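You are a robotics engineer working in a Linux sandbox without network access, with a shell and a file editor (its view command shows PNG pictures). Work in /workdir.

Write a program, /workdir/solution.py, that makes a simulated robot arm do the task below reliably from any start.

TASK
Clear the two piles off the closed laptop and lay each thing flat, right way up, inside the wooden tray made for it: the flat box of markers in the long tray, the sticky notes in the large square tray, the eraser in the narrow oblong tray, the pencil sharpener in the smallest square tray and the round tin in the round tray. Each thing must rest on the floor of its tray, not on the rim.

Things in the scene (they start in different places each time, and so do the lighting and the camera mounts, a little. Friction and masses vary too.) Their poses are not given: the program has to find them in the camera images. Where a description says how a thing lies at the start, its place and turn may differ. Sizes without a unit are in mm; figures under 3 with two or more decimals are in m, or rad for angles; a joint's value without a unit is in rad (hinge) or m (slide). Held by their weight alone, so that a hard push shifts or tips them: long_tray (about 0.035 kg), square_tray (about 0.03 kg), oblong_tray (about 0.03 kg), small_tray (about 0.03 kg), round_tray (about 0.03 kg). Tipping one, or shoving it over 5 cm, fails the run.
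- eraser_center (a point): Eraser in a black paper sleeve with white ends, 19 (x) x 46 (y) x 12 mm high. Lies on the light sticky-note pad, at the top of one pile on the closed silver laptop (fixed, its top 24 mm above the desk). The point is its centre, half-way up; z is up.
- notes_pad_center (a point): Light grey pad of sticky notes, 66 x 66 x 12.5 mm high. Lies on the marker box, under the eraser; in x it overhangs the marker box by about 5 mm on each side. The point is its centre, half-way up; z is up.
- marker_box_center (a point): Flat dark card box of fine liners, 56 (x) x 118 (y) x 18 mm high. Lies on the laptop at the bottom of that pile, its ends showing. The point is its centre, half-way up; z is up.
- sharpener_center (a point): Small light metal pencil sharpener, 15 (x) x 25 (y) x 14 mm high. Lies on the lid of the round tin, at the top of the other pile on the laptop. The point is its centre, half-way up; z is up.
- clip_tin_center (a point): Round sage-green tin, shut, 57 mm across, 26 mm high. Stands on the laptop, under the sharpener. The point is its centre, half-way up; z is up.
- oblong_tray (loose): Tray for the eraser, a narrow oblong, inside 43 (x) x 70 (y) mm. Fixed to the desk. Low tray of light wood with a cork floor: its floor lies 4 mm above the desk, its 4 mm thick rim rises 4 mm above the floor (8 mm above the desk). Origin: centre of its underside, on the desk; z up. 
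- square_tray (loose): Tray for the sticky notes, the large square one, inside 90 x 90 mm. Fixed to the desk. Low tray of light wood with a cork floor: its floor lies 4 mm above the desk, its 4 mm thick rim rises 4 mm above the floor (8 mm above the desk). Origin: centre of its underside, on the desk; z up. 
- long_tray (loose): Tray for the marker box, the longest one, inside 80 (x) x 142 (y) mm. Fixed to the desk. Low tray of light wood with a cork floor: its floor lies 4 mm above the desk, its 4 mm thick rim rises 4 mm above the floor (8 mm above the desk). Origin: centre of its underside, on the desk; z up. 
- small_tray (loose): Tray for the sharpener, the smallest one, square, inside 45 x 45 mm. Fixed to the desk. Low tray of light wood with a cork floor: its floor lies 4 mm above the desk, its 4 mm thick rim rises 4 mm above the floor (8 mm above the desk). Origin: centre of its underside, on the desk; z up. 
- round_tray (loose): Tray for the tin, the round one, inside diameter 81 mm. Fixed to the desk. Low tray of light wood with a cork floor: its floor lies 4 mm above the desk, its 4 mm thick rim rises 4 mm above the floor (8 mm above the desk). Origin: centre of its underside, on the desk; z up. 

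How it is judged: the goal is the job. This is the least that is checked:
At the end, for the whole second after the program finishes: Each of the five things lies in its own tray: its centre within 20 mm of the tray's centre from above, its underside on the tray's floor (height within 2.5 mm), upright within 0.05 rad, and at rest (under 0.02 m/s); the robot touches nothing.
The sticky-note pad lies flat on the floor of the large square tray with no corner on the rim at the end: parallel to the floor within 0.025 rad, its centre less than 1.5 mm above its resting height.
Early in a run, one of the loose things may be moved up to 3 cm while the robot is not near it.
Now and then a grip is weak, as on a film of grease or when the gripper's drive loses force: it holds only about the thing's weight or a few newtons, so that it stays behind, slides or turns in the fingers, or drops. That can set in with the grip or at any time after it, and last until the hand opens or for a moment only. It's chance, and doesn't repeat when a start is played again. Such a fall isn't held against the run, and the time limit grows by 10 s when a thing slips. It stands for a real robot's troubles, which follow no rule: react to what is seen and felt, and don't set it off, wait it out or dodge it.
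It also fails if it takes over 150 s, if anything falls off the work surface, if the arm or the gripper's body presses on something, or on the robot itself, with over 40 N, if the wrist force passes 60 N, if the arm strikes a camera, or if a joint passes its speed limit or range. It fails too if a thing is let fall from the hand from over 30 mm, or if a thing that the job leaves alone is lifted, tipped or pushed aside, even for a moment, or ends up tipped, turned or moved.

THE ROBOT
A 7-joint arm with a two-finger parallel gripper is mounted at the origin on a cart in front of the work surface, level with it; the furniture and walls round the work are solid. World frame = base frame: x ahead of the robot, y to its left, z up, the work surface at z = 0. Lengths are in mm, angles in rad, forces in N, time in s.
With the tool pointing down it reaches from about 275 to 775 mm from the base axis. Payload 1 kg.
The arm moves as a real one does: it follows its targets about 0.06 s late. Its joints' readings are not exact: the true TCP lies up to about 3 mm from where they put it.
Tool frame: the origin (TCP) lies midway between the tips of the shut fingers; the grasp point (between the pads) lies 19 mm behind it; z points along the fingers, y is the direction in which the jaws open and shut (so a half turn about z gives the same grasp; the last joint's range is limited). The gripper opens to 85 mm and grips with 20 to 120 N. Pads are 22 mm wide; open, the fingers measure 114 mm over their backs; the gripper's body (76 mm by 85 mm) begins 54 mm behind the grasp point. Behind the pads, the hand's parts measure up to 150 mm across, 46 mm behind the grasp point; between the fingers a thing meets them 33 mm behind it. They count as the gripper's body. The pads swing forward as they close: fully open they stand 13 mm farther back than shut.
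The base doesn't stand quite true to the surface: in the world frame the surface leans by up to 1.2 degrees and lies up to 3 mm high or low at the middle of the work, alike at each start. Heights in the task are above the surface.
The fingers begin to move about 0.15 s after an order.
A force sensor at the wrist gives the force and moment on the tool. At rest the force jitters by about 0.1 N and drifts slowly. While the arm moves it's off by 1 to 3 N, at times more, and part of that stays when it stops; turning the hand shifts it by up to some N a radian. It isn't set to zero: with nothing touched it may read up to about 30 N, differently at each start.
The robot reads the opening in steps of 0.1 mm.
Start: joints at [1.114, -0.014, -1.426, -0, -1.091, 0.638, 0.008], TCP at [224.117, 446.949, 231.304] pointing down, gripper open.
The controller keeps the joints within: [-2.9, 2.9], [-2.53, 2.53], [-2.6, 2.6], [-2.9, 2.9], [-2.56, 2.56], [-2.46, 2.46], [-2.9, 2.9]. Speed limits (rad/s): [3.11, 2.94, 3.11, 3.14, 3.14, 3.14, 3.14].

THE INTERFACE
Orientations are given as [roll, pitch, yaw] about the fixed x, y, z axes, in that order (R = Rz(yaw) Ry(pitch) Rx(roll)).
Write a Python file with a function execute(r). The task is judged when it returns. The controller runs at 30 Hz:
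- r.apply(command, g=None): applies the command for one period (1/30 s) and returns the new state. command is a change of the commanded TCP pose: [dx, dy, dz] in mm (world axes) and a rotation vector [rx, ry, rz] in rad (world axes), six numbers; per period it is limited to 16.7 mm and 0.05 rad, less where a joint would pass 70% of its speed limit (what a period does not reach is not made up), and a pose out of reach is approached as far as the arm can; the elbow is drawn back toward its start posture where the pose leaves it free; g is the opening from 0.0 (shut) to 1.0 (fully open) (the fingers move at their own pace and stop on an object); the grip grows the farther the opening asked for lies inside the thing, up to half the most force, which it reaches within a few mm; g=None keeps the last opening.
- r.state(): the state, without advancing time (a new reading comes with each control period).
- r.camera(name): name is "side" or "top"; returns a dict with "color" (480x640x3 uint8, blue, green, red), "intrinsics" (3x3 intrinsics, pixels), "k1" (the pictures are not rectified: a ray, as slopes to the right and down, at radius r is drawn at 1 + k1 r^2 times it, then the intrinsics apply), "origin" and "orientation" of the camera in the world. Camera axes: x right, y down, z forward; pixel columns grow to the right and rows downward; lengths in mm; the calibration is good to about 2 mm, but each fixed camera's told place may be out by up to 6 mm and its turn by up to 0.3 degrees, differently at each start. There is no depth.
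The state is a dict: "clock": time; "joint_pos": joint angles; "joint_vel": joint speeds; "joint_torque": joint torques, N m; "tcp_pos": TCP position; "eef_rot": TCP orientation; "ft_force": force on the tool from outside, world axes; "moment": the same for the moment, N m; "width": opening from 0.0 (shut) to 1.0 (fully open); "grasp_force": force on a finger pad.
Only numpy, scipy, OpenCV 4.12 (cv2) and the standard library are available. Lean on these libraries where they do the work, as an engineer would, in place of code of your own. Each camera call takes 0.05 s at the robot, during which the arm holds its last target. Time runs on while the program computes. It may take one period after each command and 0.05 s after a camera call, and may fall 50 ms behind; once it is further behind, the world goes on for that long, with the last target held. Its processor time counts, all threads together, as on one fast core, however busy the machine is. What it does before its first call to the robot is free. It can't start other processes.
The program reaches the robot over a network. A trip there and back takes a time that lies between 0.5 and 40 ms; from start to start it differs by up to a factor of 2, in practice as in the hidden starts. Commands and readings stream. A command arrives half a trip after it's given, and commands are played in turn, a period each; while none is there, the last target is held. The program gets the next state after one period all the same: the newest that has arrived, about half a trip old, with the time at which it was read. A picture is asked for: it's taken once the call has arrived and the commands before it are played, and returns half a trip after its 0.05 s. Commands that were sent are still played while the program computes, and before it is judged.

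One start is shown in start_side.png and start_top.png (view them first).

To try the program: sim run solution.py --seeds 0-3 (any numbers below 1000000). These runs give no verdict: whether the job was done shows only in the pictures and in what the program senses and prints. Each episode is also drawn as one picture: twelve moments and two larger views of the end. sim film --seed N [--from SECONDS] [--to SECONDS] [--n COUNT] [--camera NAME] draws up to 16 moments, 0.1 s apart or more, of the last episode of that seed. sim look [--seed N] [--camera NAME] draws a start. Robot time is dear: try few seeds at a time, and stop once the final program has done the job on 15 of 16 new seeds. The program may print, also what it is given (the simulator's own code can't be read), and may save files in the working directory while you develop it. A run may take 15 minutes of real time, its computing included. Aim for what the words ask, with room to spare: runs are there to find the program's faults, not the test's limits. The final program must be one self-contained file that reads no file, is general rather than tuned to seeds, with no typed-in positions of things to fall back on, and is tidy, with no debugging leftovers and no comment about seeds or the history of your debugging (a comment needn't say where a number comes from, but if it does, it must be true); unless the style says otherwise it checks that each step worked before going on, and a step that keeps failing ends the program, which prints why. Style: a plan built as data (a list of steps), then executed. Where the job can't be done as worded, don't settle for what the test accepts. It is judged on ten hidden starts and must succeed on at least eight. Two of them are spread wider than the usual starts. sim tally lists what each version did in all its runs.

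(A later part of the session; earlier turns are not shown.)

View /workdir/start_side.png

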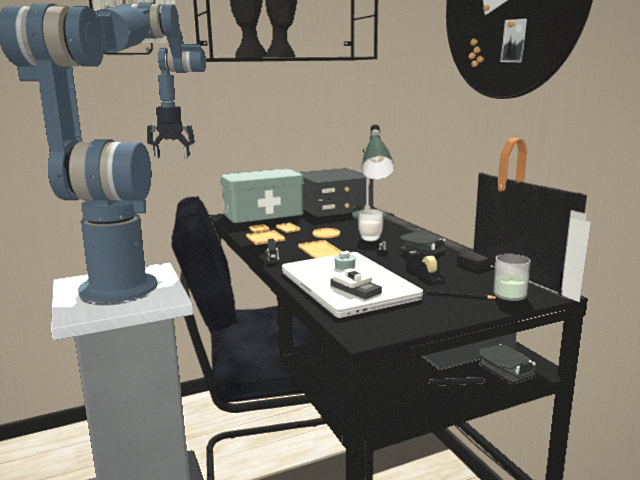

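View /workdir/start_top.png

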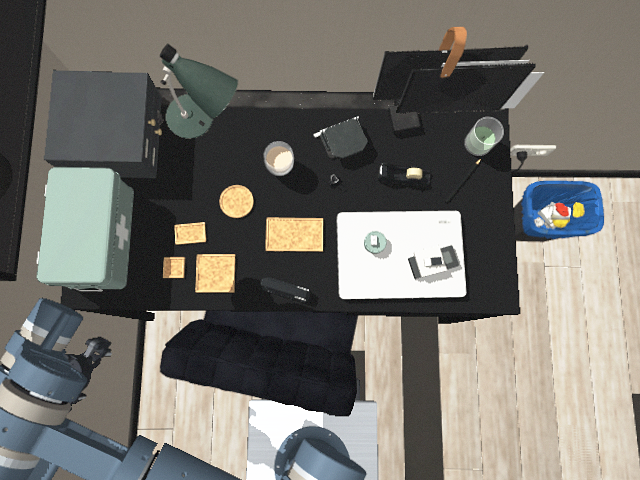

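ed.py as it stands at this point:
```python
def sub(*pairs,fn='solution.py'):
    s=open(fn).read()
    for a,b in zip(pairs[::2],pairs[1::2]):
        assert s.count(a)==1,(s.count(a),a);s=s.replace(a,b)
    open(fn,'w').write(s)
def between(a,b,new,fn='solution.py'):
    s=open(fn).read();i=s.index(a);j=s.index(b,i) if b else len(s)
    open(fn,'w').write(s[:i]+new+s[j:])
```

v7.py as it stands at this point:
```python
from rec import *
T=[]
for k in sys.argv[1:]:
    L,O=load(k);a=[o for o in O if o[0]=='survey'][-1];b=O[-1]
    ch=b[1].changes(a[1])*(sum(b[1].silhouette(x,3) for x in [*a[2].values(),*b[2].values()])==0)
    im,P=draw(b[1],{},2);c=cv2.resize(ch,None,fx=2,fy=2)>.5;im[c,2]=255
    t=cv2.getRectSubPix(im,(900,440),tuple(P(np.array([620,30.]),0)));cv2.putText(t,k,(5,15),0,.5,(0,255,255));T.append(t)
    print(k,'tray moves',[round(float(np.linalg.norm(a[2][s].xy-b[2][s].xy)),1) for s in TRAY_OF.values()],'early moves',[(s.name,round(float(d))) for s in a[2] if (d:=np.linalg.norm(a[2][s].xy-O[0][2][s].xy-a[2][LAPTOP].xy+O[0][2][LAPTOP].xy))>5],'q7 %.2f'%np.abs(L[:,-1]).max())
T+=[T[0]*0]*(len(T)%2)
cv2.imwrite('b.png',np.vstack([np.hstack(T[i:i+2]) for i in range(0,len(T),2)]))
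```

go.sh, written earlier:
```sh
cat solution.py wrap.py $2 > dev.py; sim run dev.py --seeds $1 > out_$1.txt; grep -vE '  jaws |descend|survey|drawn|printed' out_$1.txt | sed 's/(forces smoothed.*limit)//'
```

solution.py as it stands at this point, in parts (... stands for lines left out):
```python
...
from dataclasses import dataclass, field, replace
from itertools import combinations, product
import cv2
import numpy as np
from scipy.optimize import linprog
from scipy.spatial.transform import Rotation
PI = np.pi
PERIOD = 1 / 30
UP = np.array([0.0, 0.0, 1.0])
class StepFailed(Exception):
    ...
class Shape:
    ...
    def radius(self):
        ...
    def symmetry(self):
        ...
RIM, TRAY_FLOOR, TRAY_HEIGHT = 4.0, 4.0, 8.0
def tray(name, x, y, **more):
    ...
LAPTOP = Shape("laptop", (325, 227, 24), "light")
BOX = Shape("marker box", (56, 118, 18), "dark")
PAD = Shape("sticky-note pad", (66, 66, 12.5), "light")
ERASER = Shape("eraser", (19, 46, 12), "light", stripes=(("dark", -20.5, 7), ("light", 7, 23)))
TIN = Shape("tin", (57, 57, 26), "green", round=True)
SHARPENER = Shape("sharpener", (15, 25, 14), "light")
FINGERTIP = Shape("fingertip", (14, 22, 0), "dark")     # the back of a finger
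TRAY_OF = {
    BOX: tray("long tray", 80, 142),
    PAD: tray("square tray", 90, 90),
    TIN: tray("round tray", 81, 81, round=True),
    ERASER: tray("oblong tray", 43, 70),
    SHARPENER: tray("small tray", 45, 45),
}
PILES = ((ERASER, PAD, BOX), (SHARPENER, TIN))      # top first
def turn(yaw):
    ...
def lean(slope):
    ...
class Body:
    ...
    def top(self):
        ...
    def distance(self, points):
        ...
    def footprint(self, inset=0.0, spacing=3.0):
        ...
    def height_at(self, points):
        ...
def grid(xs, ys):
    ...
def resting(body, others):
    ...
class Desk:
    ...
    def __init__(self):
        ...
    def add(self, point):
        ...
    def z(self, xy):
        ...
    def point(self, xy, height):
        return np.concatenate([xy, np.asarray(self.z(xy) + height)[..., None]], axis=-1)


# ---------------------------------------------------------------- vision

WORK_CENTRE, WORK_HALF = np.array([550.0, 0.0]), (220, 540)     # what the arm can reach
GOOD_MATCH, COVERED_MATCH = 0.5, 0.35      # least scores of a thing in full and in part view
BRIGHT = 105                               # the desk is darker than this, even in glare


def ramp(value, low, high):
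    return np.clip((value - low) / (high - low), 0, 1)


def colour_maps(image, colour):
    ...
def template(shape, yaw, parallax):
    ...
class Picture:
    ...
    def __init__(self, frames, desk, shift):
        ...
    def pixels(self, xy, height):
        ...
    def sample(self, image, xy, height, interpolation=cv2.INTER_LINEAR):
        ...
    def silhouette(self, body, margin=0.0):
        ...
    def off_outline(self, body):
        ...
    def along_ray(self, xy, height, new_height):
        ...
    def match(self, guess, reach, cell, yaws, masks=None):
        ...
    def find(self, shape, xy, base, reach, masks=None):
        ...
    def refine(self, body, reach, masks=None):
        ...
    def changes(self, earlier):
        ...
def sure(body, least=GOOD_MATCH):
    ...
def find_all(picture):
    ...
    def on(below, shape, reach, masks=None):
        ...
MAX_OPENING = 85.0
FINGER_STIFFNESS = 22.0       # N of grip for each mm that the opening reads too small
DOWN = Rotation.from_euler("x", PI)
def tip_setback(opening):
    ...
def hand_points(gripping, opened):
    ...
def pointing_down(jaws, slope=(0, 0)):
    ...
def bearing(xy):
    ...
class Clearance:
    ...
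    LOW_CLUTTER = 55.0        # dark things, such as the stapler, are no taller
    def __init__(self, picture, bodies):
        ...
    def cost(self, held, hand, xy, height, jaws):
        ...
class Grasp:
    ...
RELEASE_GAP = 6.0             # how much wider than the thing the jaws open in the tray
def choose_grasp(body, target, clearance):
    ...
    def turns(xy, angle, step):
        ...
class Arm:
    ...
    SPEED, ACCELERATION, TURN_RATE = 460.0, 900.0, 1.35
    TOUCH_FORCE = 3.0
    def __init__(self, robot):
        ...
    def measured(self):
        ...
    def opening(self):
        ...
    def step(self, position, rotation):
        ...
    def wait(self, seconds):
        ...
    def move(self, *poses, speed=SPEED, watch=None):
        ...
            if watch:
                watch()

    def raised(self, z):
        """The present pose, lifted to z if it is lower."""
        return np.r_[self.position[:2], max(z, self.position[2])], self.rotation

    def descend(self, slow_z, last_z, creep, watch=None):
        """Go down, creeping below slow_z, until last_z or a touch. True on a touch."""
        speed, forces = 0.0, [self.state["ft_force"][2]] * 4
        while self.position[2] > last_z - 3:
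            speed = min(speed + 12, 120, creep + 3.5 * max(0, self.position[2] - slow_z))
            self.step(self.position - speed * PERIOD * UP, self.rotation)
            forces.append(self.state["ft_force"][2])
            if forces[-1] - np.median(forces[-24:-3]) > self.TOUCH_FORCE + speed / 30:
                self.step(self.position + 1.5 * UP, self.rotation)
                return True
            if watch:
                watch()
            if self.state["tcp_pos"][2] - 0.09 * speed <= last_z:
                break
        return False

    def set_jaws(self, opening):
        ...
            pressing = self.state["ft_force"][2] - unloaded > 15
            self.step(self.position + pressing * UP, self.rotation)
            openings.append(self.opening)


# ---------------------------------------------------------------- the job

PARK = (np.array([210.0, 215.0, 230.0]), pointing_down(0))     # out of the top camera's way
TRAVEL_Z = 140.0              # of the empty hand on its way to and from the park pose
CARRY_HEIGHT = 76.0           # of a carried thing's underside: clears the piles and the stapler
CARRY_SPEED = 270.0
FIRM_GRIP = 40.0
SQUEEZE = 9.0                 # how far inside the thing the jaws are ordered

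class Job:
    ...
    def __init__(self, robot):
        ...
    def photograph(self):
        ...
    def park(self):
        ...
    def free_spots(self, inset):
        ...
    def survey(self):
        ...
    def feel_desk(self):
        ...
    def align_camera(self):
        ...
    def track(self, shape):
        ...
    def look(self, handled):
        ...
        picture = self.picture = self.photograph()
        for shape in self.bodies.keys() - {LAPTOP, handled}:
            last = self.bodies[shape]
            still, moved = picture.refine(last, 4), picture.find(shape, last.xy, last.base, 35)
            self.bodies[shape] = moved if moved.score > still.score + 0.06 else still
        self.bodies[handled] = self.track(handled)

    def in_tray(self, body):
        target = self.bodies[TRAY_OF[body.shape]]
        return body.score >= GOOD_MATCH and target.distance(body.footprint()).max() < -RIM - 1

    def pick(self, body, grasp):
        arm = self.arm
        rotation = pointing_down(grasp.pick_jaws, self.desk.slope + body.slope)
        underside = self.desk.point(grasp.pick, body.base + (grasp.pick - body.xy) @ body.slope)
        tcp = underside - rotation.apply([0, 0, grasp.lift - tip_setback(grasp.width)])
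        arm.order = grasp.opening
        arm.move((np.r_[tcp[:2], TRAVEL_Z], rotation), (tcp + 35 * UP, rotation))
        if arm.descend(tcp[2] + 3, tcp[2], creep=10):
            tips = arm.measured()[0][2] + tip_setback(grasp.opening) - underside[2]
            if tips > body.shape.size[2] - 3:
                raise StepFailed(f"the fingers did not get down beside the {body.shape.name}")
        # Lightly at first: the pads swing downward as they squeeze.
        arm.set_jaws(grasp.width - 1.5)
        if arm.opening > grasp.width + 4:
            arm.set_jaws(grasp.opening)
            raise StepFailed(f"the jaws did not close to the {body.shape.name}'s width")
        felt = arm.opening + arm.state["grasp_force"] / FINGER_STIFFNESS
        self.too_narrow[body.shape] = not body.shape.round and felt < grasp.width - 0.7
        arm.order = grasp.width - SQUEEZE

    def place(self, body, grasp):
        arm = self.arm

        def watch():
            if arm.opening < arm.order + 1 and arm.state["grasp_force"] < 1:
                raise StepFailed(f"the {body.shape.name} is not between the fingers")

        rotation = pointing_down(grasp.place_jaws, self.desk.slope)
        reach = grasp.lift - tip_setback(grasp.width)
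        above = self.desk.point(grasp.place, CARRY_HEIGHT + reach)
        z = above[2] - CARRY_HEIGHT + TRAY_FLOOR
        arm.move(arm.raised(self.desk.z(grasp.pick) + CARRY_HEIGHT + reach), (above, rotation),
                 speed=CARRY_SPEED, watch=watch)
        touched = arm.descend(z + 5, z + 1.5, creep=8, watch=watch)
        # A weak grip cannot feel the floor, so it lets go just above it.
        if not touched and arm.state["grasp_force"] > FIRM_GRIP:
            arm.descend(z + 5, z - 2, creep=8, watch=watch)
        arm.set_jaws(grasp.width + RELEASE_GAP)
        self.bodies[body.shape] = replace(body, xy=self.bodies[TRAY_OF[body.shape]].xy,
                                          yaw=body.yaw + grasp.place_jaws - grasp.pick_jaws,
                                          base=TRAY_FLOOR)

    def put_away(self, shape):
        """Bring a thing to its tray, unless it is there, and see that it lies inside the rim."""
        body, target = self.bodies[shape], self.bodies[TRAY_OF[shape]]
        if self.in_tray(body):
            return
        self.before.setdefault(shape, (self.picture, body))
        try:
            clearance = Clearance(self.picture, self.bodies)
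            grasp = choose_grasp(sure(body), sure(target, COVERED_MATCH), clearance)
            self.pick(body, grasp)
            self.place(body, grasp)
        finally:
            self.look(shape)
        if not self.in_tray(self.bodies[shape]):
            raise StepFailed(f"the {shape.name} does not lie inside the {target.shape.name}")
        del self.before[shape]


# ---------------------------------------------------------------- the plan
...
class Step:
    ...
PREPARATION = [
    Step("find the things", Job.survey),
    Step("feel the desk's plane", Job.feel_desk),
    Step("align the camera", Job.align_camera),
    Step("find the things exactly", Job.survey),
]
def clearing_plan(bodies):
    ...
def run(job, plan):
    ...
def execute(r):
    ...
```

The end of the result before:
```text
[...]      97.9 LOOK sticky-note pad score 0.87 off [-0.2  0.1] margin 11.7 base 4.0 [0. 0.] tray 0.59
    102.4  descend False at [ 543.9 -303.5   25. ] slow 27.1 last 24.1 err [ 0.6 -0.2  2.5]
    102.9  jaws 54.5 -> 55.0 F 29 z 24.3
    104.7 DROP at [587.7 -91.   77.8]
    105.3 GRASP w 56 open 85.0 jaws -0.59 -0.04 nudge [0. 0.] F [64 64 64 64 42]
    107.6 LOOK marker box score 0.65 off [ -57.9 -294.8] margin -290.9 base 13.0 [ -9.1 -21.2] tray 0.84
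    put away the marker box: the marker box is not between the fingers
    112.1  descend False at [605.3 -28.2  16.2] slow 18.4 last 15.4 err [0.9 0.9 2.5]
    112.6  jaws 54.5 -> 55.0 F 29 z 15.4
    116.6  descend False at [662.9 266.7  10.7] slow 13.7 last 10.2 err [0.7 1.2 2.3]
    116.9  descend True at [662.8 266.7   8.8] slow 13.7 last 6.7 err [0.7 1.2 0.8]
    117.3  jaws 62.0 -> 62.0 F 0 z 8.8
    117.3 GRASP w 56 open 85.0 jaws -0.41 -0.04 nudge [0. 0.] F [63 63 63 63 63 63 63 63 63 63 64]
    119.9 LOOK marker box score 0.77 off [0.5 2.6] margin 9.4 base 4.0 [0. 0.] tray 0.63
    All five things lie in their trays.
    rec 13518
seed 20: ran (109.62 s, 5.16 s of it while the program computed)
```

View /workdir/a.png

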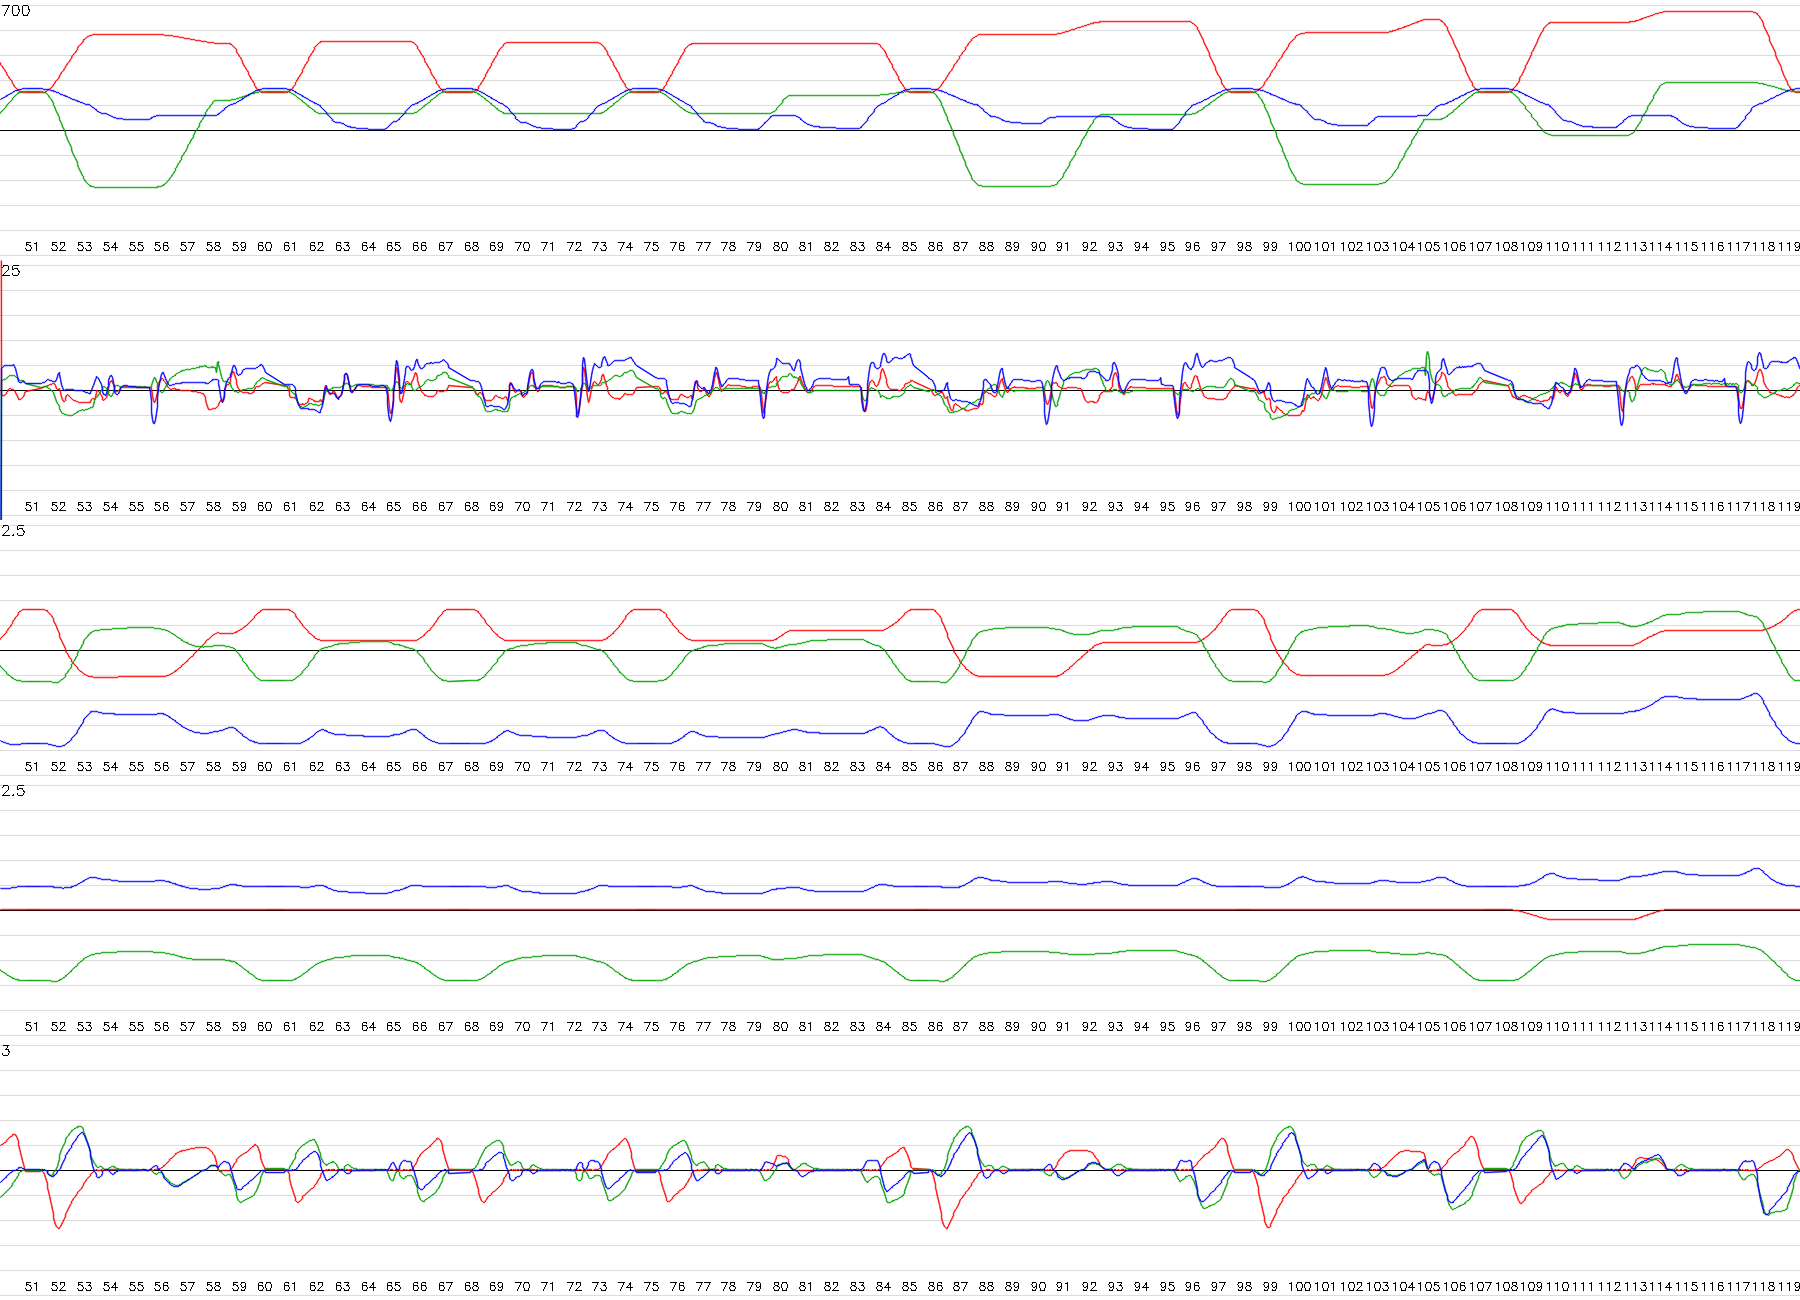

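```bash
cd /workdir; python3 - <<'E'
from ed import *
sub("    def descend(",'''    def ease_up(self):
        """Rise a little, slowly: a quick start makes the hand lurch sideways."""
        self.move(self.raised(self.position[2] + 12), speed=28)

    def descend(''',
"        arm.order = grasp.width - SQUEEZE\n","        arm.ease_up()\n        arm.order = grasp.width - SQUEEZE\n",
"grasp.width - 1.5)","grasp.width - 1.8)","# Lightly at first: the","# Lightly until it is lifted: the",
"        arm.set_jaws(grasp.width + RELEASE_GAP)\n","        arm.set_jaws(grasp.width + RELEASE_GAP)\n        arm.ease_up()\n",
"[210.0, 215.0, 230.0]","[200.0, 250.0, 230.0]",
'''    def in_tray(self, body):
        target = self.bodies[TRAY_OF[body.shape]]
        return body.score >= GOOD_MATCH and target.distance(body.footprint()).max() < -RIM - 1
''','''    def gap_to_rim(self, body):
        return -RIM - self.bodies[TRAY_OF[body.shape]].distance(body.footprint()).max()

    def in_tray(self, body):
        return body.score >= GOOD_MATCH and self.gap_to_rim(body) > 1
''',"        del self.before[shape]\n",'''        del self.before[shape]
        print(f"The {shape.name} lies in the {target.shape.name}, "
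              f"{self.gap_to_rim(self.bodies[shape]):.0f} mm clear of the rim.")
''',"    def pick(self, body, grasp):\n",'    def pick(self, body, grasp):\n        """Close the fingers on a thing and lift it clear of what it lay on."""\n',
"    def place(self, body, grasp):\n",'    def place(self, body, grasp):\n        """Carry a thing to its tray, lower it to the floor and let go."""\n')
E
sed -n '/^class Job/,$p' solution.py; awk 'length>100' solution.py; sh go.sh 23,25 | cut -c1-130;  python3 v7.py $(grep ' rec ' out_23,25.txt | awk '{print $2}')
```

View /workdir/b.png

```text
class Job:
    """What is known about the scene, and the steps that the plan refers to."""

    def __init__(self, robot):
        self.robot, self.arm, self.desk = robot, Arm(robot), Desk()
        self.camera_shift = np.zeros(2)
        self.picture = None
        self.bodies = {}
        self.before = {}      # for a thing being put away: the picture and the body untouched
        self.too_narrow = {}  # whether a thing felt as if it lay on its side

    def photograph(self):
        return Picture([self.robot.camera("top") for _ in range(2)], self.desk, self.camera_shift)

    def park(self):
        self.arm.move(self.arm.raised(TRAVEL_Z), PARK)

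    def free_spots(self, inset):
        """Points on the laptop, and how far each is from the piles."""
        spots = self.bodies[LAPTOP].footprint(inset, spacing=10)
        return spots, np.min([self.bodies[shape].distance(spots) for shape in TRAY_OF], axis=0)

    def survey(self):
        """Find everything in a picture with the arm out of the way."""
        if self.picture:
            self.park()
        self.picture = self.photograph()
        self.bodies = find_all(self.picture)

    def feel_desk(self):
        """Find the desk's plane by touching the laptop at three places far apart."""
        spots, room = self.free_spots(inset=18)
        spots = cv2.convexHull(spots[room > 50].astype(np.float32))[:, 0]
        triangle = max(combinations(spots, 3), key=lambda three: cv2.contourArea(np.array(three)))
        arm, lid, doubt = self.arm, LAPTOP.size[2], 9.0
        self.desk.touched.clear()
        arm.order = 0.0
        for xy in sorted(triangle, key=lambda spot: -spot[1]):
            z = self.desk.z(xy) + lid
            arm.move(arm.raised(z + 55), (np.r_[xy, z + 55], pointing_down(0)))
            touched = arm.descend(z + doubt, z - 14, creep=8)
            point = arm.measured()[0]
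            if not touched or point[2] > z + 12:
                self.survey()
                raise StepFailed("the laptop's lid was not felt at its height")
            self.desk.add(point - lid * UP)
            doubt = 5.0

    def align_camera(self):
        """Show the shut fingertips against the laptop and take out the camera's offset."""
        arm, laptop, height = self.arm, self.bodies[LAPTOP], 100.0
        spots, room = self.free_spots(inset=35)
        spot = spots[np.argmax(np.minimum(room, 55) - 0.05 * np.linalg.norm(spots, axis=1))]
        tip = self.desk.point(self.picture.along_ray(spot, laptop.top, height), height)
        # Point the tool along the line of sight, then swing it sideways into view.
        heading, sight = bearing(tip) + PI / 2, tip - self.picture.origin
        sideways = np.r_[turn(heading)[:, 0], 0]
        end_on = Rotation.align_vectors([sight, -sideways], [UP, (0, 1, 0)], [np.inf, 1])[0]
        arm.move(arm.raised(height), (tip, end_on * Rotation.from_euler("x", 1.0)))
        arm.wait(0.4)
        picture = self.photograph()
        arm.wait(PERIOD)
        tcp, rotation = arm.measured()
        # What shows is the upper finger's dark back, which ends just short of the TCP.
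        end = tcp + rotation.apply([0, -4, -2])
        height = end[2] - self.desk.z(end)
        expected = end[:2] - FINGERTIP.size[1] / 2 * turn(heading)[:, 0]
        guess = Body(FINGERTIP, expected, heading - PI / 2, height)
        seen = sure(picture.match(guess, 18, 0.5, [guess.yaw]), 0.7)
        self.camera_shift = self.camera_shift + expected - seen.xy

    def track(self, shape):
        """Find a handled thing: where it was left, where it began, or where something is new."""
        picture, last = self.picture, self.bodies[shape]
        found = picture.find(shape, last.xy, last.base, 20)
        if not self.in_tray(found):
            earlier, first = self.before[shape]
            known = sum(picture.silhouette(body, 8) for body in self.bodies.values())
            on_desk = (known > 0) | (earlier.image.max(axis=2) < BRIGHT)
            edges = np.maximum(picture.changes(earlier) * on_desk, picture.silhouette(first, 8))
            # Of a white thing on the white laptop, only the edges are new.
            faces = cv2.dilate(edges, None, iterations=int(shape.radius / 3)) * on_desk
            if shape is ERASER:
                edges = edges * picture.off_outline(self.bodies[PAD])
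            masks = (faces if shape.colour == "light" else edges, edges)
            found = max(picture.find(shape, first.xy, first.base, 20, masks),
                        picture.find(shape, WORK_CENTRE, TRAY_FLOOR, WORK_HALF, masks),
                        key=lambda body: body.score)
        others = [body for body in self.bodies.values() if body.shape is not shape]
        # It lies on the line of sight, at the height where the others bear it.
        for base in np.arange(66.0, -1, -3):
            xy = picture.along_ray(found.xy, found.base, base)
            body = resting(replace(found, xy=xy), others)
            if body.base > base - 1.5:
                break
        return replace(body, xy=body.xy + body.slope * shape.size[2])

    def look(self, handled):
        """Park, then find the trays and the things again."""
        self.park()
        picture = self.picture = self.photograph()
        for shape in self.bodies.keys() - {LAPTOP, handled}:
            last = self.bodies[shape]
            still, moved = picture.refine(last, 4), picture.find(shape, last.xy, last.base, 35)
            self.bodies[shape] = moved if moved.score > still.score + 0.06 else still
        self.bodies[handled] = self.track(handled)

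    def gap_to_rim(self, body):
        return -RIM - self.bodies[TRAY_OF[body.shape]].distance(body.footprint()).max()

    def in_tray(self, body):
        return body.score >= GOOD_MATCH and self.gap_to_rim(body) > 1

    def pick(self, body, grasp):
        """Close the fingers on a thing and lift it clear of what it lay on."""
        arm = self.arm
        rotation = pointing_down(grasp.pick_jaws, self.desk.slope + body.slope)
        underside = self.desk.point(grasp.pick, body.base + (grasp.pick - body.xy) @ body.slope)
        tcp = underside - rotation.apply([0, 0, grasp.lift - tip_setback(grasp.width)])
        arm.order = grasp.opening
        arm.move((np.r_[tcp[:2], TRAVEL_Z], rotation), (tcp + 35 * UP, rotation))
        if arm.descend(tcp[2] + 3, tcp[2], creep=10):
            tips = arm.measured()[0][2] + tip_setback(grasp.opening) - underside[2]
            if tips > body.shape.size[2] - 3:
                raise StepFailed(f"the fingers did not get down beside the {body.shape.name}")
        # Lightly until it is lifted: the pads swing downward as they squeeze.
        arm.set_jaws(grasp.width - 1.8)
        if arm.opening > grasp.width + 4:
            arm.set_jaws(grasp.opening)
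            raise StepFailed(f"the jaws did not close to the {body.shape.name}'s width")
        felt = arm.opening + arm.state["grasp_force"] / FINGER_STIFFNESS
        self.too_narrow[body.shape] = not body.shape.round and felt < grasp.width - 0.7
        arm.ease_up()
        arm.order = grasp.width - SQUEEZE

    def place(self, body, grasp):
        """Carry a thing to its tray, lower it to the floor and let go."""
        arm = self.arm

        def watch():
            if arm.opening < arm.order + 1 and arm.state["grasp_force"] < 1:
                raise StepFailed(f"the {body.shape.name} is not between the fingers")

        rotation = pointing_down(grasp.place_jaws, self.desk.slope)
        reach = grasp.lift - tip_setback(grasp.width)
        above = self.desk.point(grasp.place, CARRY_HEIGHT + reach)
        z = above[2] - CARRY_HEIGHT + TRAY_FLOOR
        arm.move(arm.raised(self.desk.z(grasp.pick) + CARRY_HEIGHT + reach), (above, rotation),
                 speed=CARRY_SPEED, watch=watch)
        touched = arm.descend(z + 5, z + 1.5, creep=8, watch=watch)
        # A weak grip cannot feel the floor, so it lets go just above it.
        if not touched and arm.state["grasp_force"] > FIRM_GRIP:
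            arm.descend(z + 5, z - 2, creep=8, watch=watch)
        arm.set_jaws(grasp.width + RELEASE_GAP)
        arm.ease_up()
        self.bodies[body.shape] = replace(body, xy=self.bodies[TRAY_OF[body.shape]].xy,
                                          yaw=body.yaw + grasp.place_jaws - grasp.pick_jaws,
                                          base=TRAY_FLOOR)

    def put_away(self, shape):
        """Bring a thing to its tray, unless it is there, and see that it lies inside the rim."""
        body, target = self.bodies[shape], self.bodies[TRAY_OF[shape]]
        if self.in_tray(body):
            return
        self.before.setdefault(shape, (self.picture, body))
        try:
            clearance = Clearance(self.picture, self.bodies)
            grasp = choose_grasp(sure(body), sure(target, COVERED_MATCH), clearance)
            self.pick(body, grasp)
            self.place(body, grasp)
        finally:
            self.look(shape)
        if not self.in_tray(self.bodies[shape]):
            raise StepFailed(f"the {shape.name} does not lie inside the {target.shape.name}")
        del self.before[shape]
        print(f"The {shape.name} lies in the {target.shape.name}, "
              f"{self.gap_to_rim(self.bodies[shape]):.0f} mm clear of the rim.")


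# ---------------------------------------------------------------- the plan

@dataclass(frozen=True)
class Step:
    title: str
    action: object            # a method of Job; raises StepFailed if it did not work
    arguments: tuple = ()
    tries: int = 3


PREPARATION = [
    Step("find the things", Job.survey),
    Step("feel the desk's plane", Job.feel_desk),
    Step("align the camera", Job.align_camera),
    Step("find the things exactly", Job.survey),
]


def clearing_plan(bodies):
    """The pile nearer the trays goes first, so that nothing is carried over a pile."""
    trays = np.mean([bodies[shape].xy for shape in TRAY_OF.values()], axis=0)
    near, far = sorted(PILES, key=lambda pile: np.linalg.norm(bodies[pile[-1]].xy - trays))
    return [Step(f"{verb} the {shape.name}", Job.put_away, (shape,), tries=4)
            for verb in ("put away", "check") for shape in near + far]


def run(job, plan):
    """Carry out the steps in turn. False, with the reason printed, if one keeps failing."""
    for step in plan:
        for _ in range(step.tries):
            try:
                step.action(job, *step.arguments)
                break
            except StepFailed as failure:
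                print(f"{step.title}: {failure}")
        else:
            print(f"Stopped: could not {step.title} in {step.tries} tries.")
            job.park()
            return False
    return True


def execute(r):
    cv2.setNumThreads(1)
    job = Job(r)
    if run(job, PREPARATION) and run(job, clearing_plan(job.bodies)):
        print("All five things lie in their trays.")
        for shape in filter(job.too_narrow.get, TRAY_OF):
            print(f"But the {shape.name} felt too narrow: it may lie on its side.")
                cost = clearance.cost(shape, hand_points(width, opening), xy, body.base + lift, jaws)
seed 23: ran (89.48 s, 3.49 s of it while the program computed)
  peaks : {'wrist_N': 22.15, 'joint_speed': 0.71}
     16.1 shift [-1.5  3. ] slope [6.8 6.6] [ 571.6 -182.2   -0.2]
     28.7 GRASP w 15 open 45 jaws -1.00 -1.65 nudge [0. 0.] F [60 60 60 60 60 60 60 60 60  0  0]
     31.2 LOOK sharpener score 0.88 off [1.6 1. ] margin 8.1 base 4.0 [-0.  0.] tray 0.78
    The sharpener lies in the small tray, 8 mm clear of the rim.
     42.5 GRASP w 57 open 85.0 jaws 0.00 -0.00 nudge [0. 0.] F [63 63 64 64 64 64 64 64 64 64 64 64  0]
     44.8 LOOK tin score 0.72 off [3.2 4.7] margin 6.7 base 4.0 [0. 0.] tray 0.59
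    The tin lies in the round tray, 7 mm clear of the rim.
     57.0 GRASP w 19 open 49 jaws -0.41 -0.04 nudge [0. 0.] F [59 59 59 59 59 59 59 59 59 59 59 59 59 59  0  0]
     59.5 LOOK eraser score 0.84 off [2.8 2.2] margin 9.2 base 4.0 [0. 0.] tray 0.77
    The eraser lies in the oblong tray, 9 mm clear of the rim.
     71.2 GRASP w 66 open 85.0 jaws -0.36 -0.07 nudge [0. 0.] F [66 66 66 66 66 66 66 66 66 66 66 66 68  0]
     73.4 LOOK sticky-note pad score 0.88 off [3.5 0.1] margin 7.7 base 4.0 [ 0. -0.] tray 0.64
    The sticky-note pad lies in the square tray, 8 mm clear of the rim.
     85.0 GRASP w 56 open 85.0 jaws -0.35 -0.10 nudge [ -2.9 -29.9] F [67 67 67 67 67 67 67 67 67 67 67 67  0  0]
     87.6 LOOK marker box score 0.75 off [1.8 0.7] margin 10.3 base 4.0 [0. 0.] tray 0.63
    The marker box lies in the long tray, 10 mm clear of the rim.
    All five things lie in their trays.
    rec 43446
seed 25: ran (102.55 s, 4.34 s of it while the program computed)
  peaks : {'wrist_N': 15.79, 'joint_speed': 0.71}
     16.6 shift [3. 0.] slope [6.9 6.7] [ 482.8 -290.6   -1.5]
     31.1 GRASP w 15 open 45 jaws -1.89 -1.57 nudge [0. 0.] F [60 60 60 60 60 60 60 60 60 60 60 60 61  0  0]
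     33.6 LOOK sharpener score 0.87 off [-3.7 -0.3] margin 6.0 base 4.0 [-0.  0.] tray 0.76
    The sharpener lies in the small tray, 6 mm clear of the rim.
     44.4 GRASP w 57 open 85.0 jaws 0.00 -0.00 nudge [0. 0.] F [63 63 63 63 63 63 63 63 63 63  0  0]
     46.7 LOOK tin score 0.71 off [-1.3  1. ] margin 10.3 base 4.0 [0. 0.] tray 0.60
    The tin lies in the round tray, 10 mm clear of the rim.
     58.9 GRASP w 19 open 49 jaws -0.35 0.10 nudge [0. 0.] F [59 59 59 59 59 59 59 59 59 59 59 59 59  1  0]
     61.1 LOOK eraser score 0.86 off [-0.3 -0.9] margin 11.0 base 4.0 [0. 0.] tray 0.70
    The eraser lies in the oblong tray, 11 mm clear of the rim.
     72.9 GRASP w 66 open 85.0 jaws -1.79 -1.50 nudge [0. 0.] F [66 66 66 66 66 66 66 66 66 66 66 66 67  0]
     75.5 LOOK sticky-note pad score 0.87 off [-2.3  0. ] margin 9.6 base 4.0 [0. 0.] tray 0.56
    The sticky-note pad lies in the square tray, 10 mm clear of the rim.
     81.6 GRASP w 56 open 85.0 jaws -0.26 -0.02 nudge [0. 0.] F []
     84.6 LOOK marker box score 0.72 off [  30.8 -706.6] margin -698.7 base 24.0 [0. 0.] tray 0.82
    put away the marker box: the marker box is not between the fingers
     98.5 GRASP w 56 open 85.0 jaws -0.26 -0.02 nudge [0. 0.] F [67 67 67 67 67 67 67 67 67 67 67 67 67 67 67 67 68  0]
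    100.7 LOOK marker box score 0.78 off [-1.1  0.2] margin 9.6 base 4.0 [0. 0.] tray 0.60
    The marker box lies in the long tray, 10 mm clear of the rim.
    All five things lie in their trays.
    rec 13233
2 run
43446 tray moves [0.0, 0.7, 0.7, 0.5, 1.0] early moves [('small tray', 17)] q7 2.13
13233 tray moves [1.2, 0.7, 1.1, 0.0, 1.1] early moves [('round tray', 24)] q7 2.39
```

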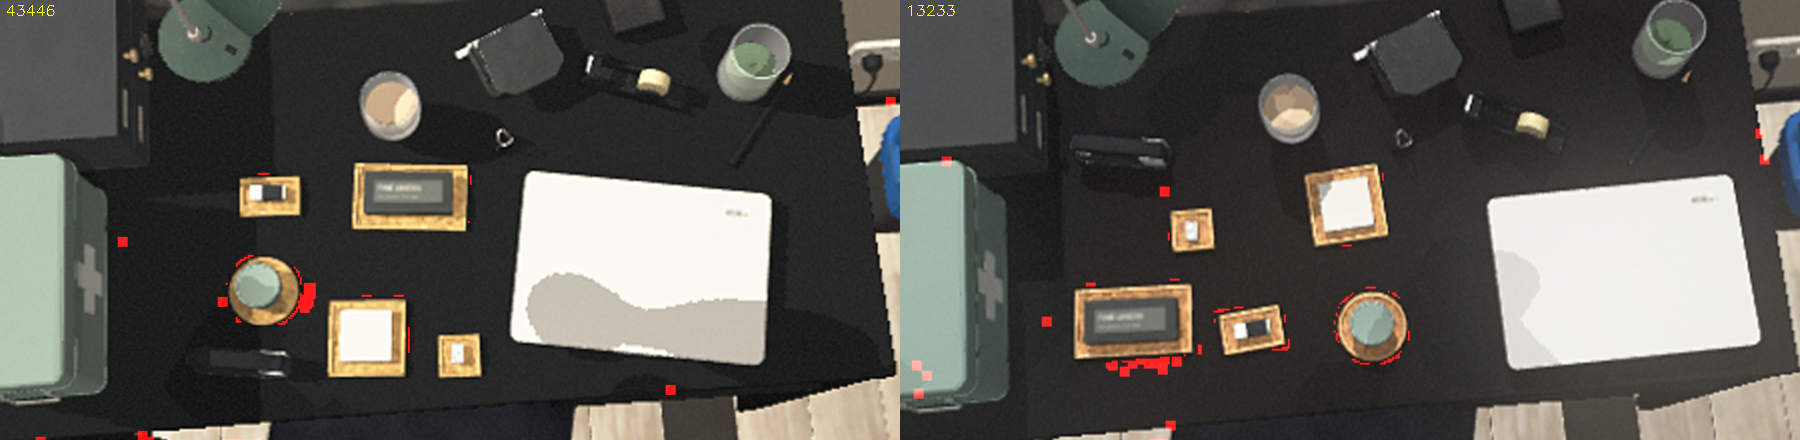

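```bash
cd /workdir; python3 - <<'E'
from ed import *
sub("                cost = clearance.cost(shape, hand_points(width, opening), xy, body.base + lift, jaws)\n","                hand = hand_points(width, opening)\n                cost = clearance.cost(shape, hand, xy, body.base + lift, jaws)\n",
"# the desk is darker than this, even in glare","# pixels above this are not taken for bare desk","[guess.yaw]), 0.7)","[guess.yaw]), 0.65)","tries=4","tries=5")
E
sim run solution.py --seeds 1000-1007 > f1.txt; sed 's/(forces smoothed.*limit)//' f1.txt | grep -v printed
```

```text
seed 1000: ran (91.63 s, 3.65 s of it while the program computed)
  peaks : {'wrist_N': 20.56, 'joint_speed': 0.72}
    The eraser lies in the oblong tray, 7 mm clear of the rim.
    The sticky-note pad lies in the square tray, 9 mm clear of the rim.
    The marker box lies in the long tray, 8 mm clear of the rim.
    The sharpener lies in the small tray, 8 mm clear of the rim.
    The tin lies in the round tray, 9 mm clear of the rim.
    All five things lie in their trays.
seed 1001: ran (90.68 s, 3.62 s of it while the program computed)
  peaks : {'wrist_N': 25.6, 'joint_speed': 0.71}
    The eraser lies in the oblong tray, 9 mm clear of the rim.
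    The sticky-note pad lies in the square tray, 9 mm clear of the rim.
    The marker box lies in the long tray, 9 mm clear of the rim.
    The sharpener lies in the small tray, 9 mm clear of the rim.
    The tin lies in the round tray, 10 mm clear of the rim.
    All five things lie in their trays.
seed 1002: ran (93.02 s, 3.61 s of it while the program computed)
  peaks : {'wrist_N': 19.45, 'joint_speed': 0.72}
    The eraser lies in the oblong tray, 8 mm clear of the rim.
    The sticky-note pad lies in the square tray, 9 mm clear of the rim.
    The marker box lies in the long tray, 8 mm clear of the rim.
    The sharpener lies in the small tray, 10 mm clear of the rim.
    The tin lies in the round tray, 8 mm clear of the rim.
    All five things lie in their trays.
seed 1003: ran (86.91 s, 3.38 s of it while the program computed)
  peaks : {'wrist_N': 24.33, 'joint_speed': 0.71}
    The eraser lies in the oblong tray, 9 mm clear of the rim.
    The sticky-note pad lies in the square tray, 9 mm clear of the rim.
    The marker box lies in the long tray, 10 mm clear of the rim.
    The sharpener lies in the small tray, 9 mm clear of the rim.
    The tin lies in the round tray, 10 mm clear of the rim.
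    All five things lie in their trays.
seed 1004: ran (106.11 s, 4.68 s of it while the program computed)
  peaks : {'wrist_N': 19.36, 'joint_speed': 0.63}
    The sharpener lies in the small tray, 10 mm clear of the rim.
    The tin lies in the round tray, 11 mm clear of the rim.
    The eraser lies in the oblong tray, 9 mm clear of the rim.
    put away the sticky-note pad: the sticky-note pad is not between the fingers
    The sticky-note pad lies in the square tray, 9 mm clear of the rim.
    put away the marker box: the marker box is not between the fingers
    The marker box lies in the long tray, 10 mm clear of the rim.
    All five things lie in their trays.
seed 1005: ran (91.01 s, 3.48 s of it while the program computed)
  peaks : {'wrist_N': 17.95, 'joint_speed': 0.66}
    The sharpener lies in the small tray, 7 mm clear of the rim.
    The tin lies in the round tray, 11 mm clear of the rim.
    The eraser lies in the oblong tray, 10 mm clear of the rim.
    The sticky-note pad lies in the square tray, 11 mm clear of the rim.
    The marker box lies in the long tray, 12 mm clear of the rim.
    All five things lie in their trays.
seed 1006: ran (87.92 s, 3.52 s of it while the program computed)
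  peaks : {'wrist_N': 21.44, 'joint_speed': 0.71}
    The eraser lies in the oblong tray, 10 mm clear of the rim.
    The sticky-note pad lies in the square tray, 9 mm clear of the rim.
    The marker box lies in the long tray, 10 mm clear of the rim.
    The sharpener lies in the small tray, 9 mm clear of the rim.
    The tin lies in the round tray, 10 mm clear of the rim.
    All five things lie in their trays.
seed 1007: ran (98.84 s, 3.92 s of it while the program computed)
  peaks : {'wrist_N': 17.98, 'joint_speed': 0.66}
    put away the sharpener: the sharpener is not between the fingers
    The sharpener lies in the small tray, 9 mm clear of the rim.
    The tin lies in the round tray, 10 mm clear of the rim.
    The eraser lies in the oblong tray, 10 mm clear of the rim.
    The sticky-note pad lies in the square tray, 9 mm clear of the rim.
    The marker box lies in the long tray, 8 mm clear of the rim.
    All five things lie in their trays.
seed 1000 drawn, picture: /workdir/pics/film_40_1000.png
seed 1001 drawn, picture: /workdir/pics/film_40_1001.png
seed 1002 drawn, picture: /workdir/pics/film_40_1002.png
seed 1003 drawn, picture: /workdir/pics/film_40_1003.png
seed 1004 drawn, picture: /workdir/pics/film_40_1004.png
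seed 1005 drawn, picture: /workdir/pics/film_40_1005.png
seed 1006 drawn, picture: /workdir/pics/film_40_1006.png
seed 1007 drawn, picture: /workdir/pics/film_40_1007.png
8 run
```

```bash
cd /workdir; sim run solution.py --seeds 1008-1015 > f2.txt; sed 's/(forces smoothed.*limit)//' f2.txt | grep -vE 'printed|drawn|clear of'; cat f1.txt f2.txt | grep -oE '[0-9]+ mm clear' | sort -n | uniq -c; python3 - <<'E'
import cv2,glob,numpy as np
T=[]
for s in range(1000,1016):
    t=cv2.resize(cv2.imread(glob.glob(f'pics/film_*_{s}.png')[0])[785:985,100:500],None,fx=1.6,fy=1.6,interpolation=cv2.INTER_CUBIC);cv2.putText(t,str(s),(5,15),0,.5,(0,255,255));T.append(t)
T+=[t*0]*2
cv2.imwrite('a.png',np.vstack([np.hstack(T[i:i+3]) for i in range(0,18,3)]))
E
sim tally
```

View /workdir/a.png

```text
seed 1008: ran (91.37 s, 3.5 s of it while the program computed)
  peaks : {'wrist_N': 22.95, 'joint_speed': 0.69}
    All five things lie in their trays.
seed 1009: ran (91.69 s, 3.42 s of it while the program computed)
  peaks : {'wrist_N': 17.67, 'joint_speed': 0.69}
    All five things lie in their trays.
seed 1010: ran (93.77 s, 3.44 s of it while the program computed)
  peaks : {'wrist_N': 16.85, 'joint_speed': 0.71}
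    All five things lie in their trays.
seed 1011: ran (100.67 s, 4.11 s of it while the program computed)
  peaks : {'wrist_N': 18.44, 'joint_speed': 0.67}
    put away the sticky-note pad: the sticky-note pad is not between the fingers
    All five things lie in their trays.
seed 1012: ran (94.4 s, 3.64 s of it while the program computed)
  peaks : {'wrist_N': 14.8, 'joint_speed': 0.7}
    All five things lie in their trays.
seed 1013: ran (90.71 s, 3.51 s of it while the program computed)
  peaks : {'wrist_N': 19.69, 'joint_speed': 0.69}
    All five things lie in their trays.
seed 1014: ran (95.76 s, 3.42 s of it while the program computed)
  peaks : {'wrist_N': 16.41, 'joint_speed': 0.71}
    All five things lie in their trays.
seed 1015: ran (91.98 s, 3.6 s of it while the program computed)
  peaks : {'wrist_N': 18.68, 'joint_speed': 0.68}
    All five things lie in their trays.
8 run
      1 6 mm clear
      6 7 mm clear
     15 8 mm clear
     29 9 mm clear
     23 10 mm clear
      5 11 mm clear
      1 12 mm clear
version 1, cap.py: 8 runs, on seeds 0-7; peak wrist force 0 N, highest fall 0 mm, largest shift of a thing to be left alone 0 mm
version 2, exp1.py: 1 runs, on seeds 0; peak wrist force 34 N, highest fall 0 mm, largest shift of a thing to be left alone 0 mm
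version 3, exp2.py: 1 runs, on seeds 0; peak wrist force 50 N, highest fall 0 mm, largest shift of a thing to be left alone 0 mm
version 4, dev.py: 2 runs, on seeds 1-2; peak wrist force 49 N, highest fall 0 mm, largest shift of a thing to be left alone 0 mm
version 5, dev.py: 2 runs, on seeds 2-3; peak wrist force 19 N, highest fall 0 mm, largest shift of a thing to be left alone 0 mm
version 6, dev.py: 8 runs, on seeds 4-11; peak wrist force 20 N, highest fall 0 mm, largest shift of a thing to be left alone 0 mm
version 7, dev.py: 4 runs, on seeds 12-15; peak wrist force 35 N, highest fall 56 mm, largest shift of a thing to be left alone 0 mm
version 8, dev.py: 4 runs, on seeds 14,16,20,23; peak wrist force 20 N, highest fall 62 mm, largest shift of a thing to be left alone 0 mm
version 9, dev.py: 2 runs, on seeds 23,25; peak wrist force 22 N, highest fall 0 mm, largest shift of a thing to be left alone 0 mm
version 10, solution.py as it stands: 16 runs, on seeds 1000-1015; peak wrist force 26 N, highest fall 0 mm, largest shift of a thing to be left alone 0 mm
```

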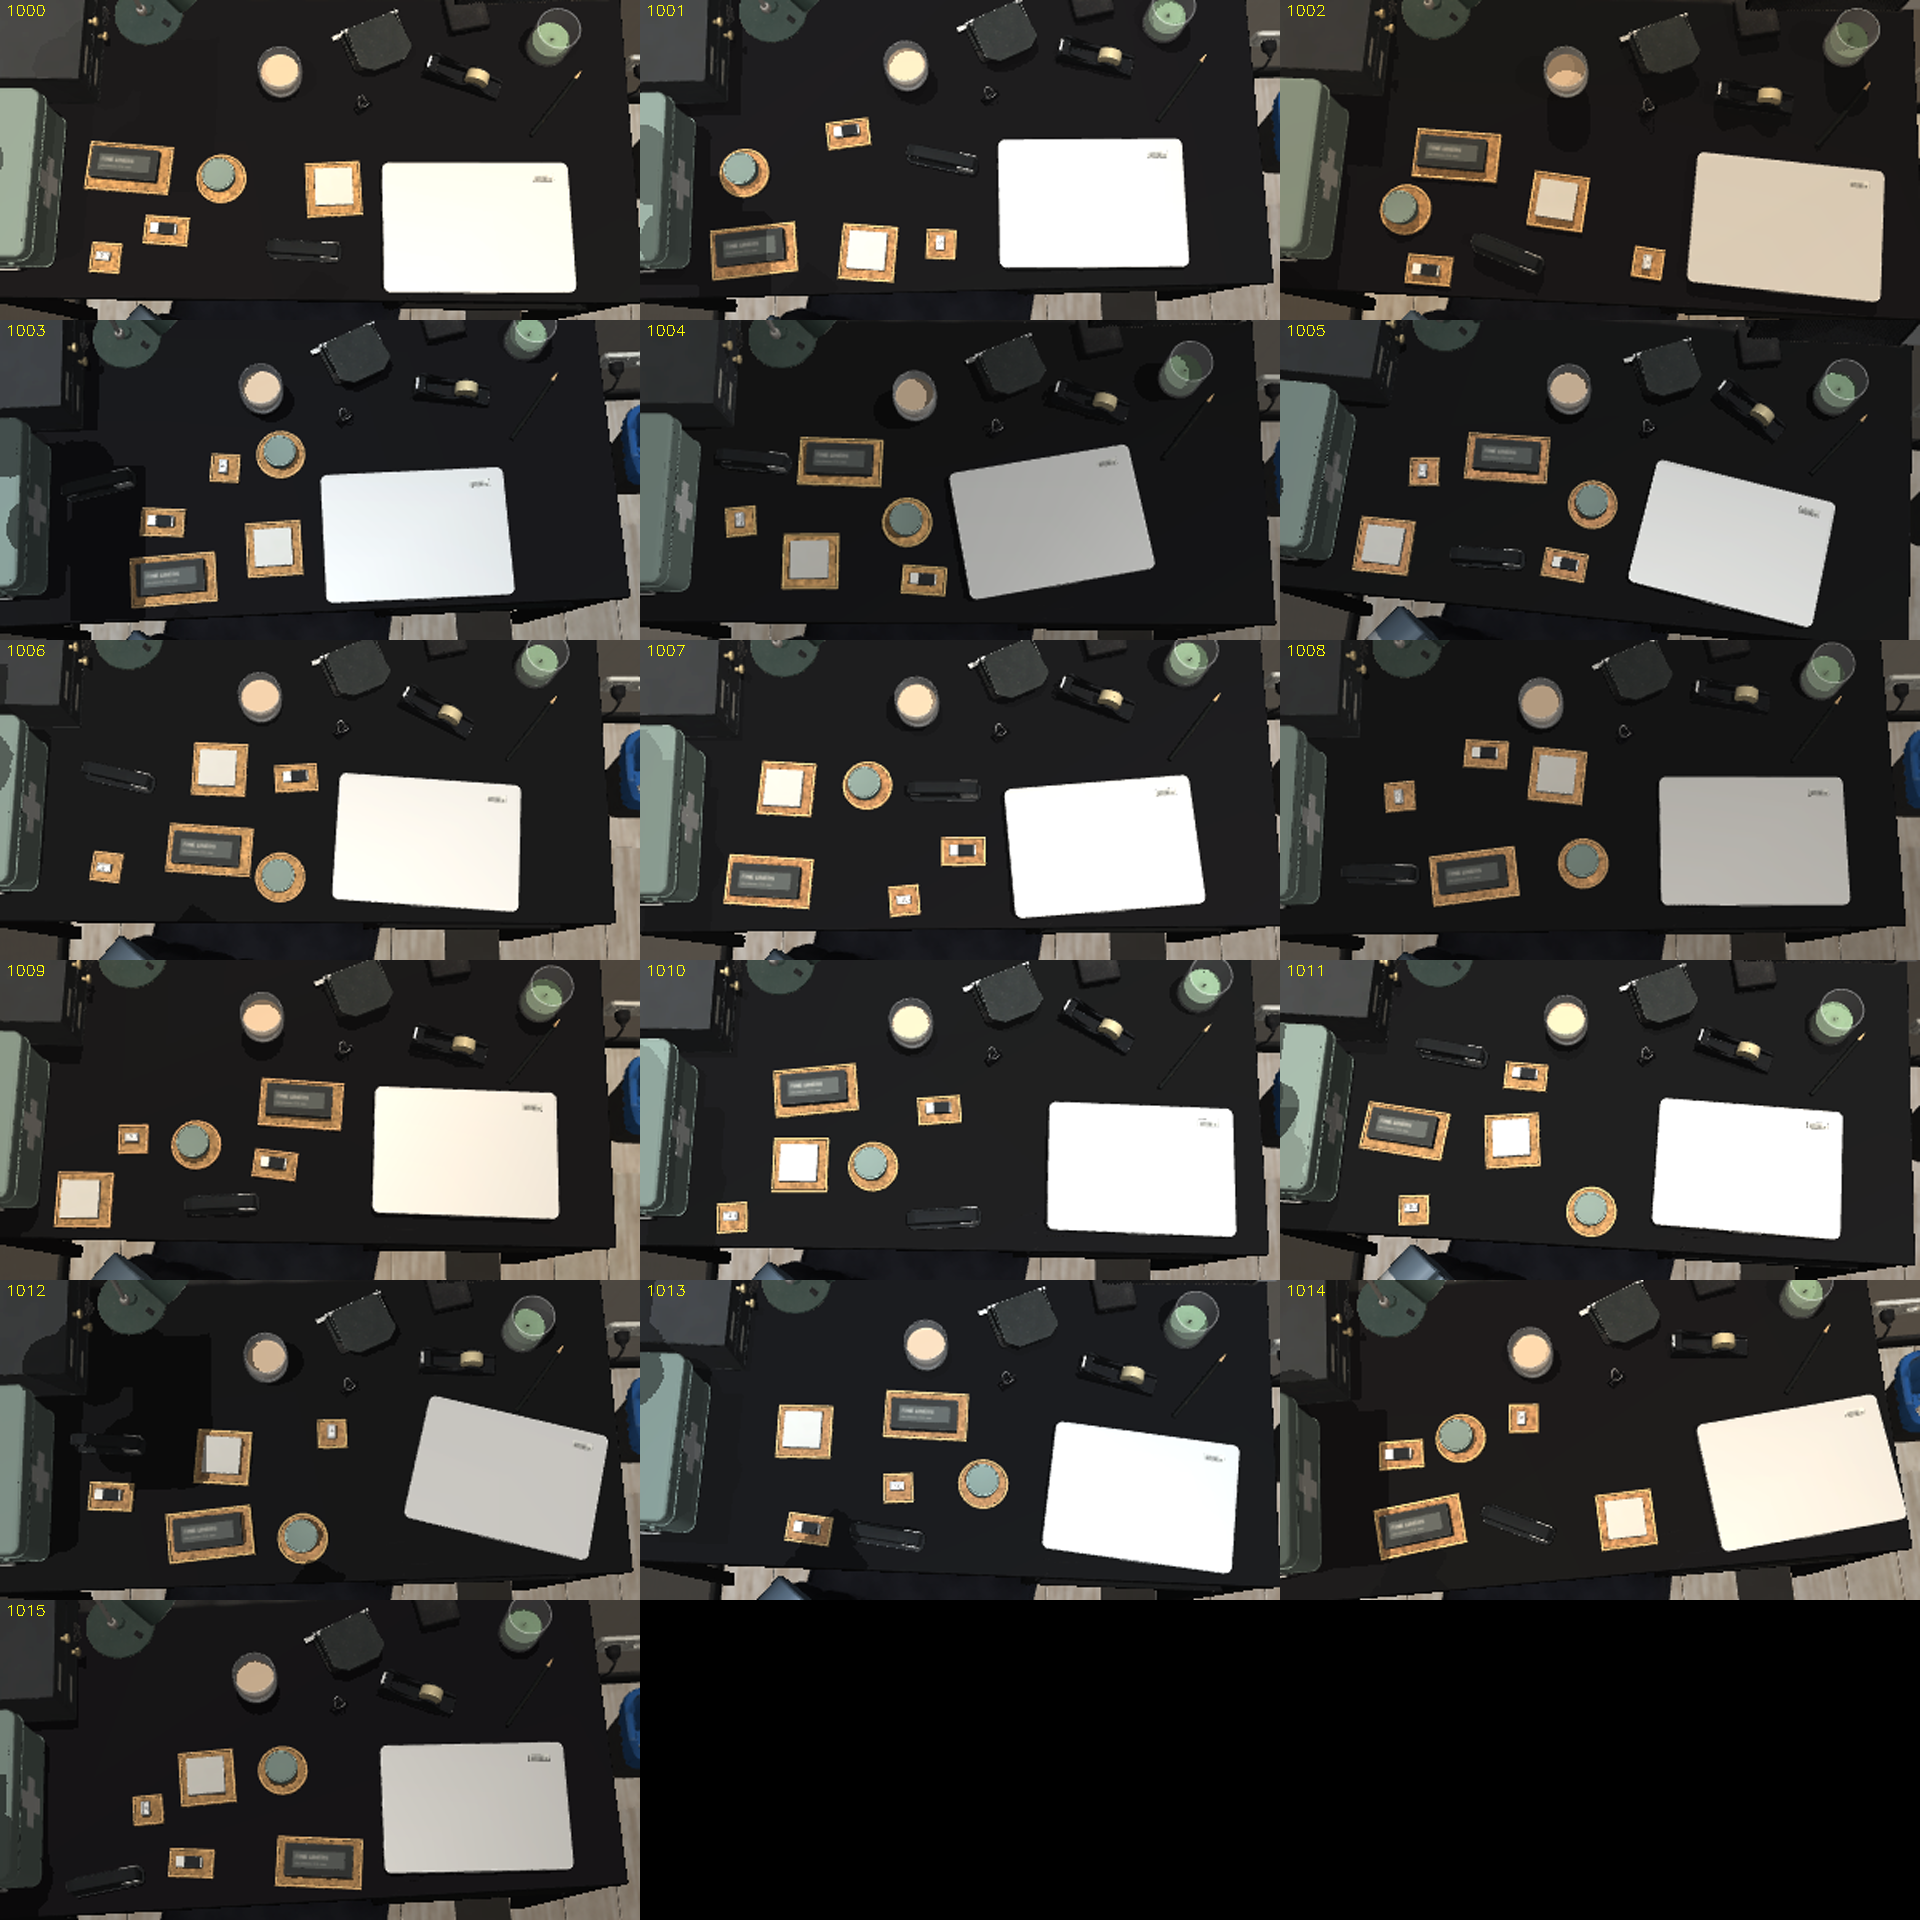

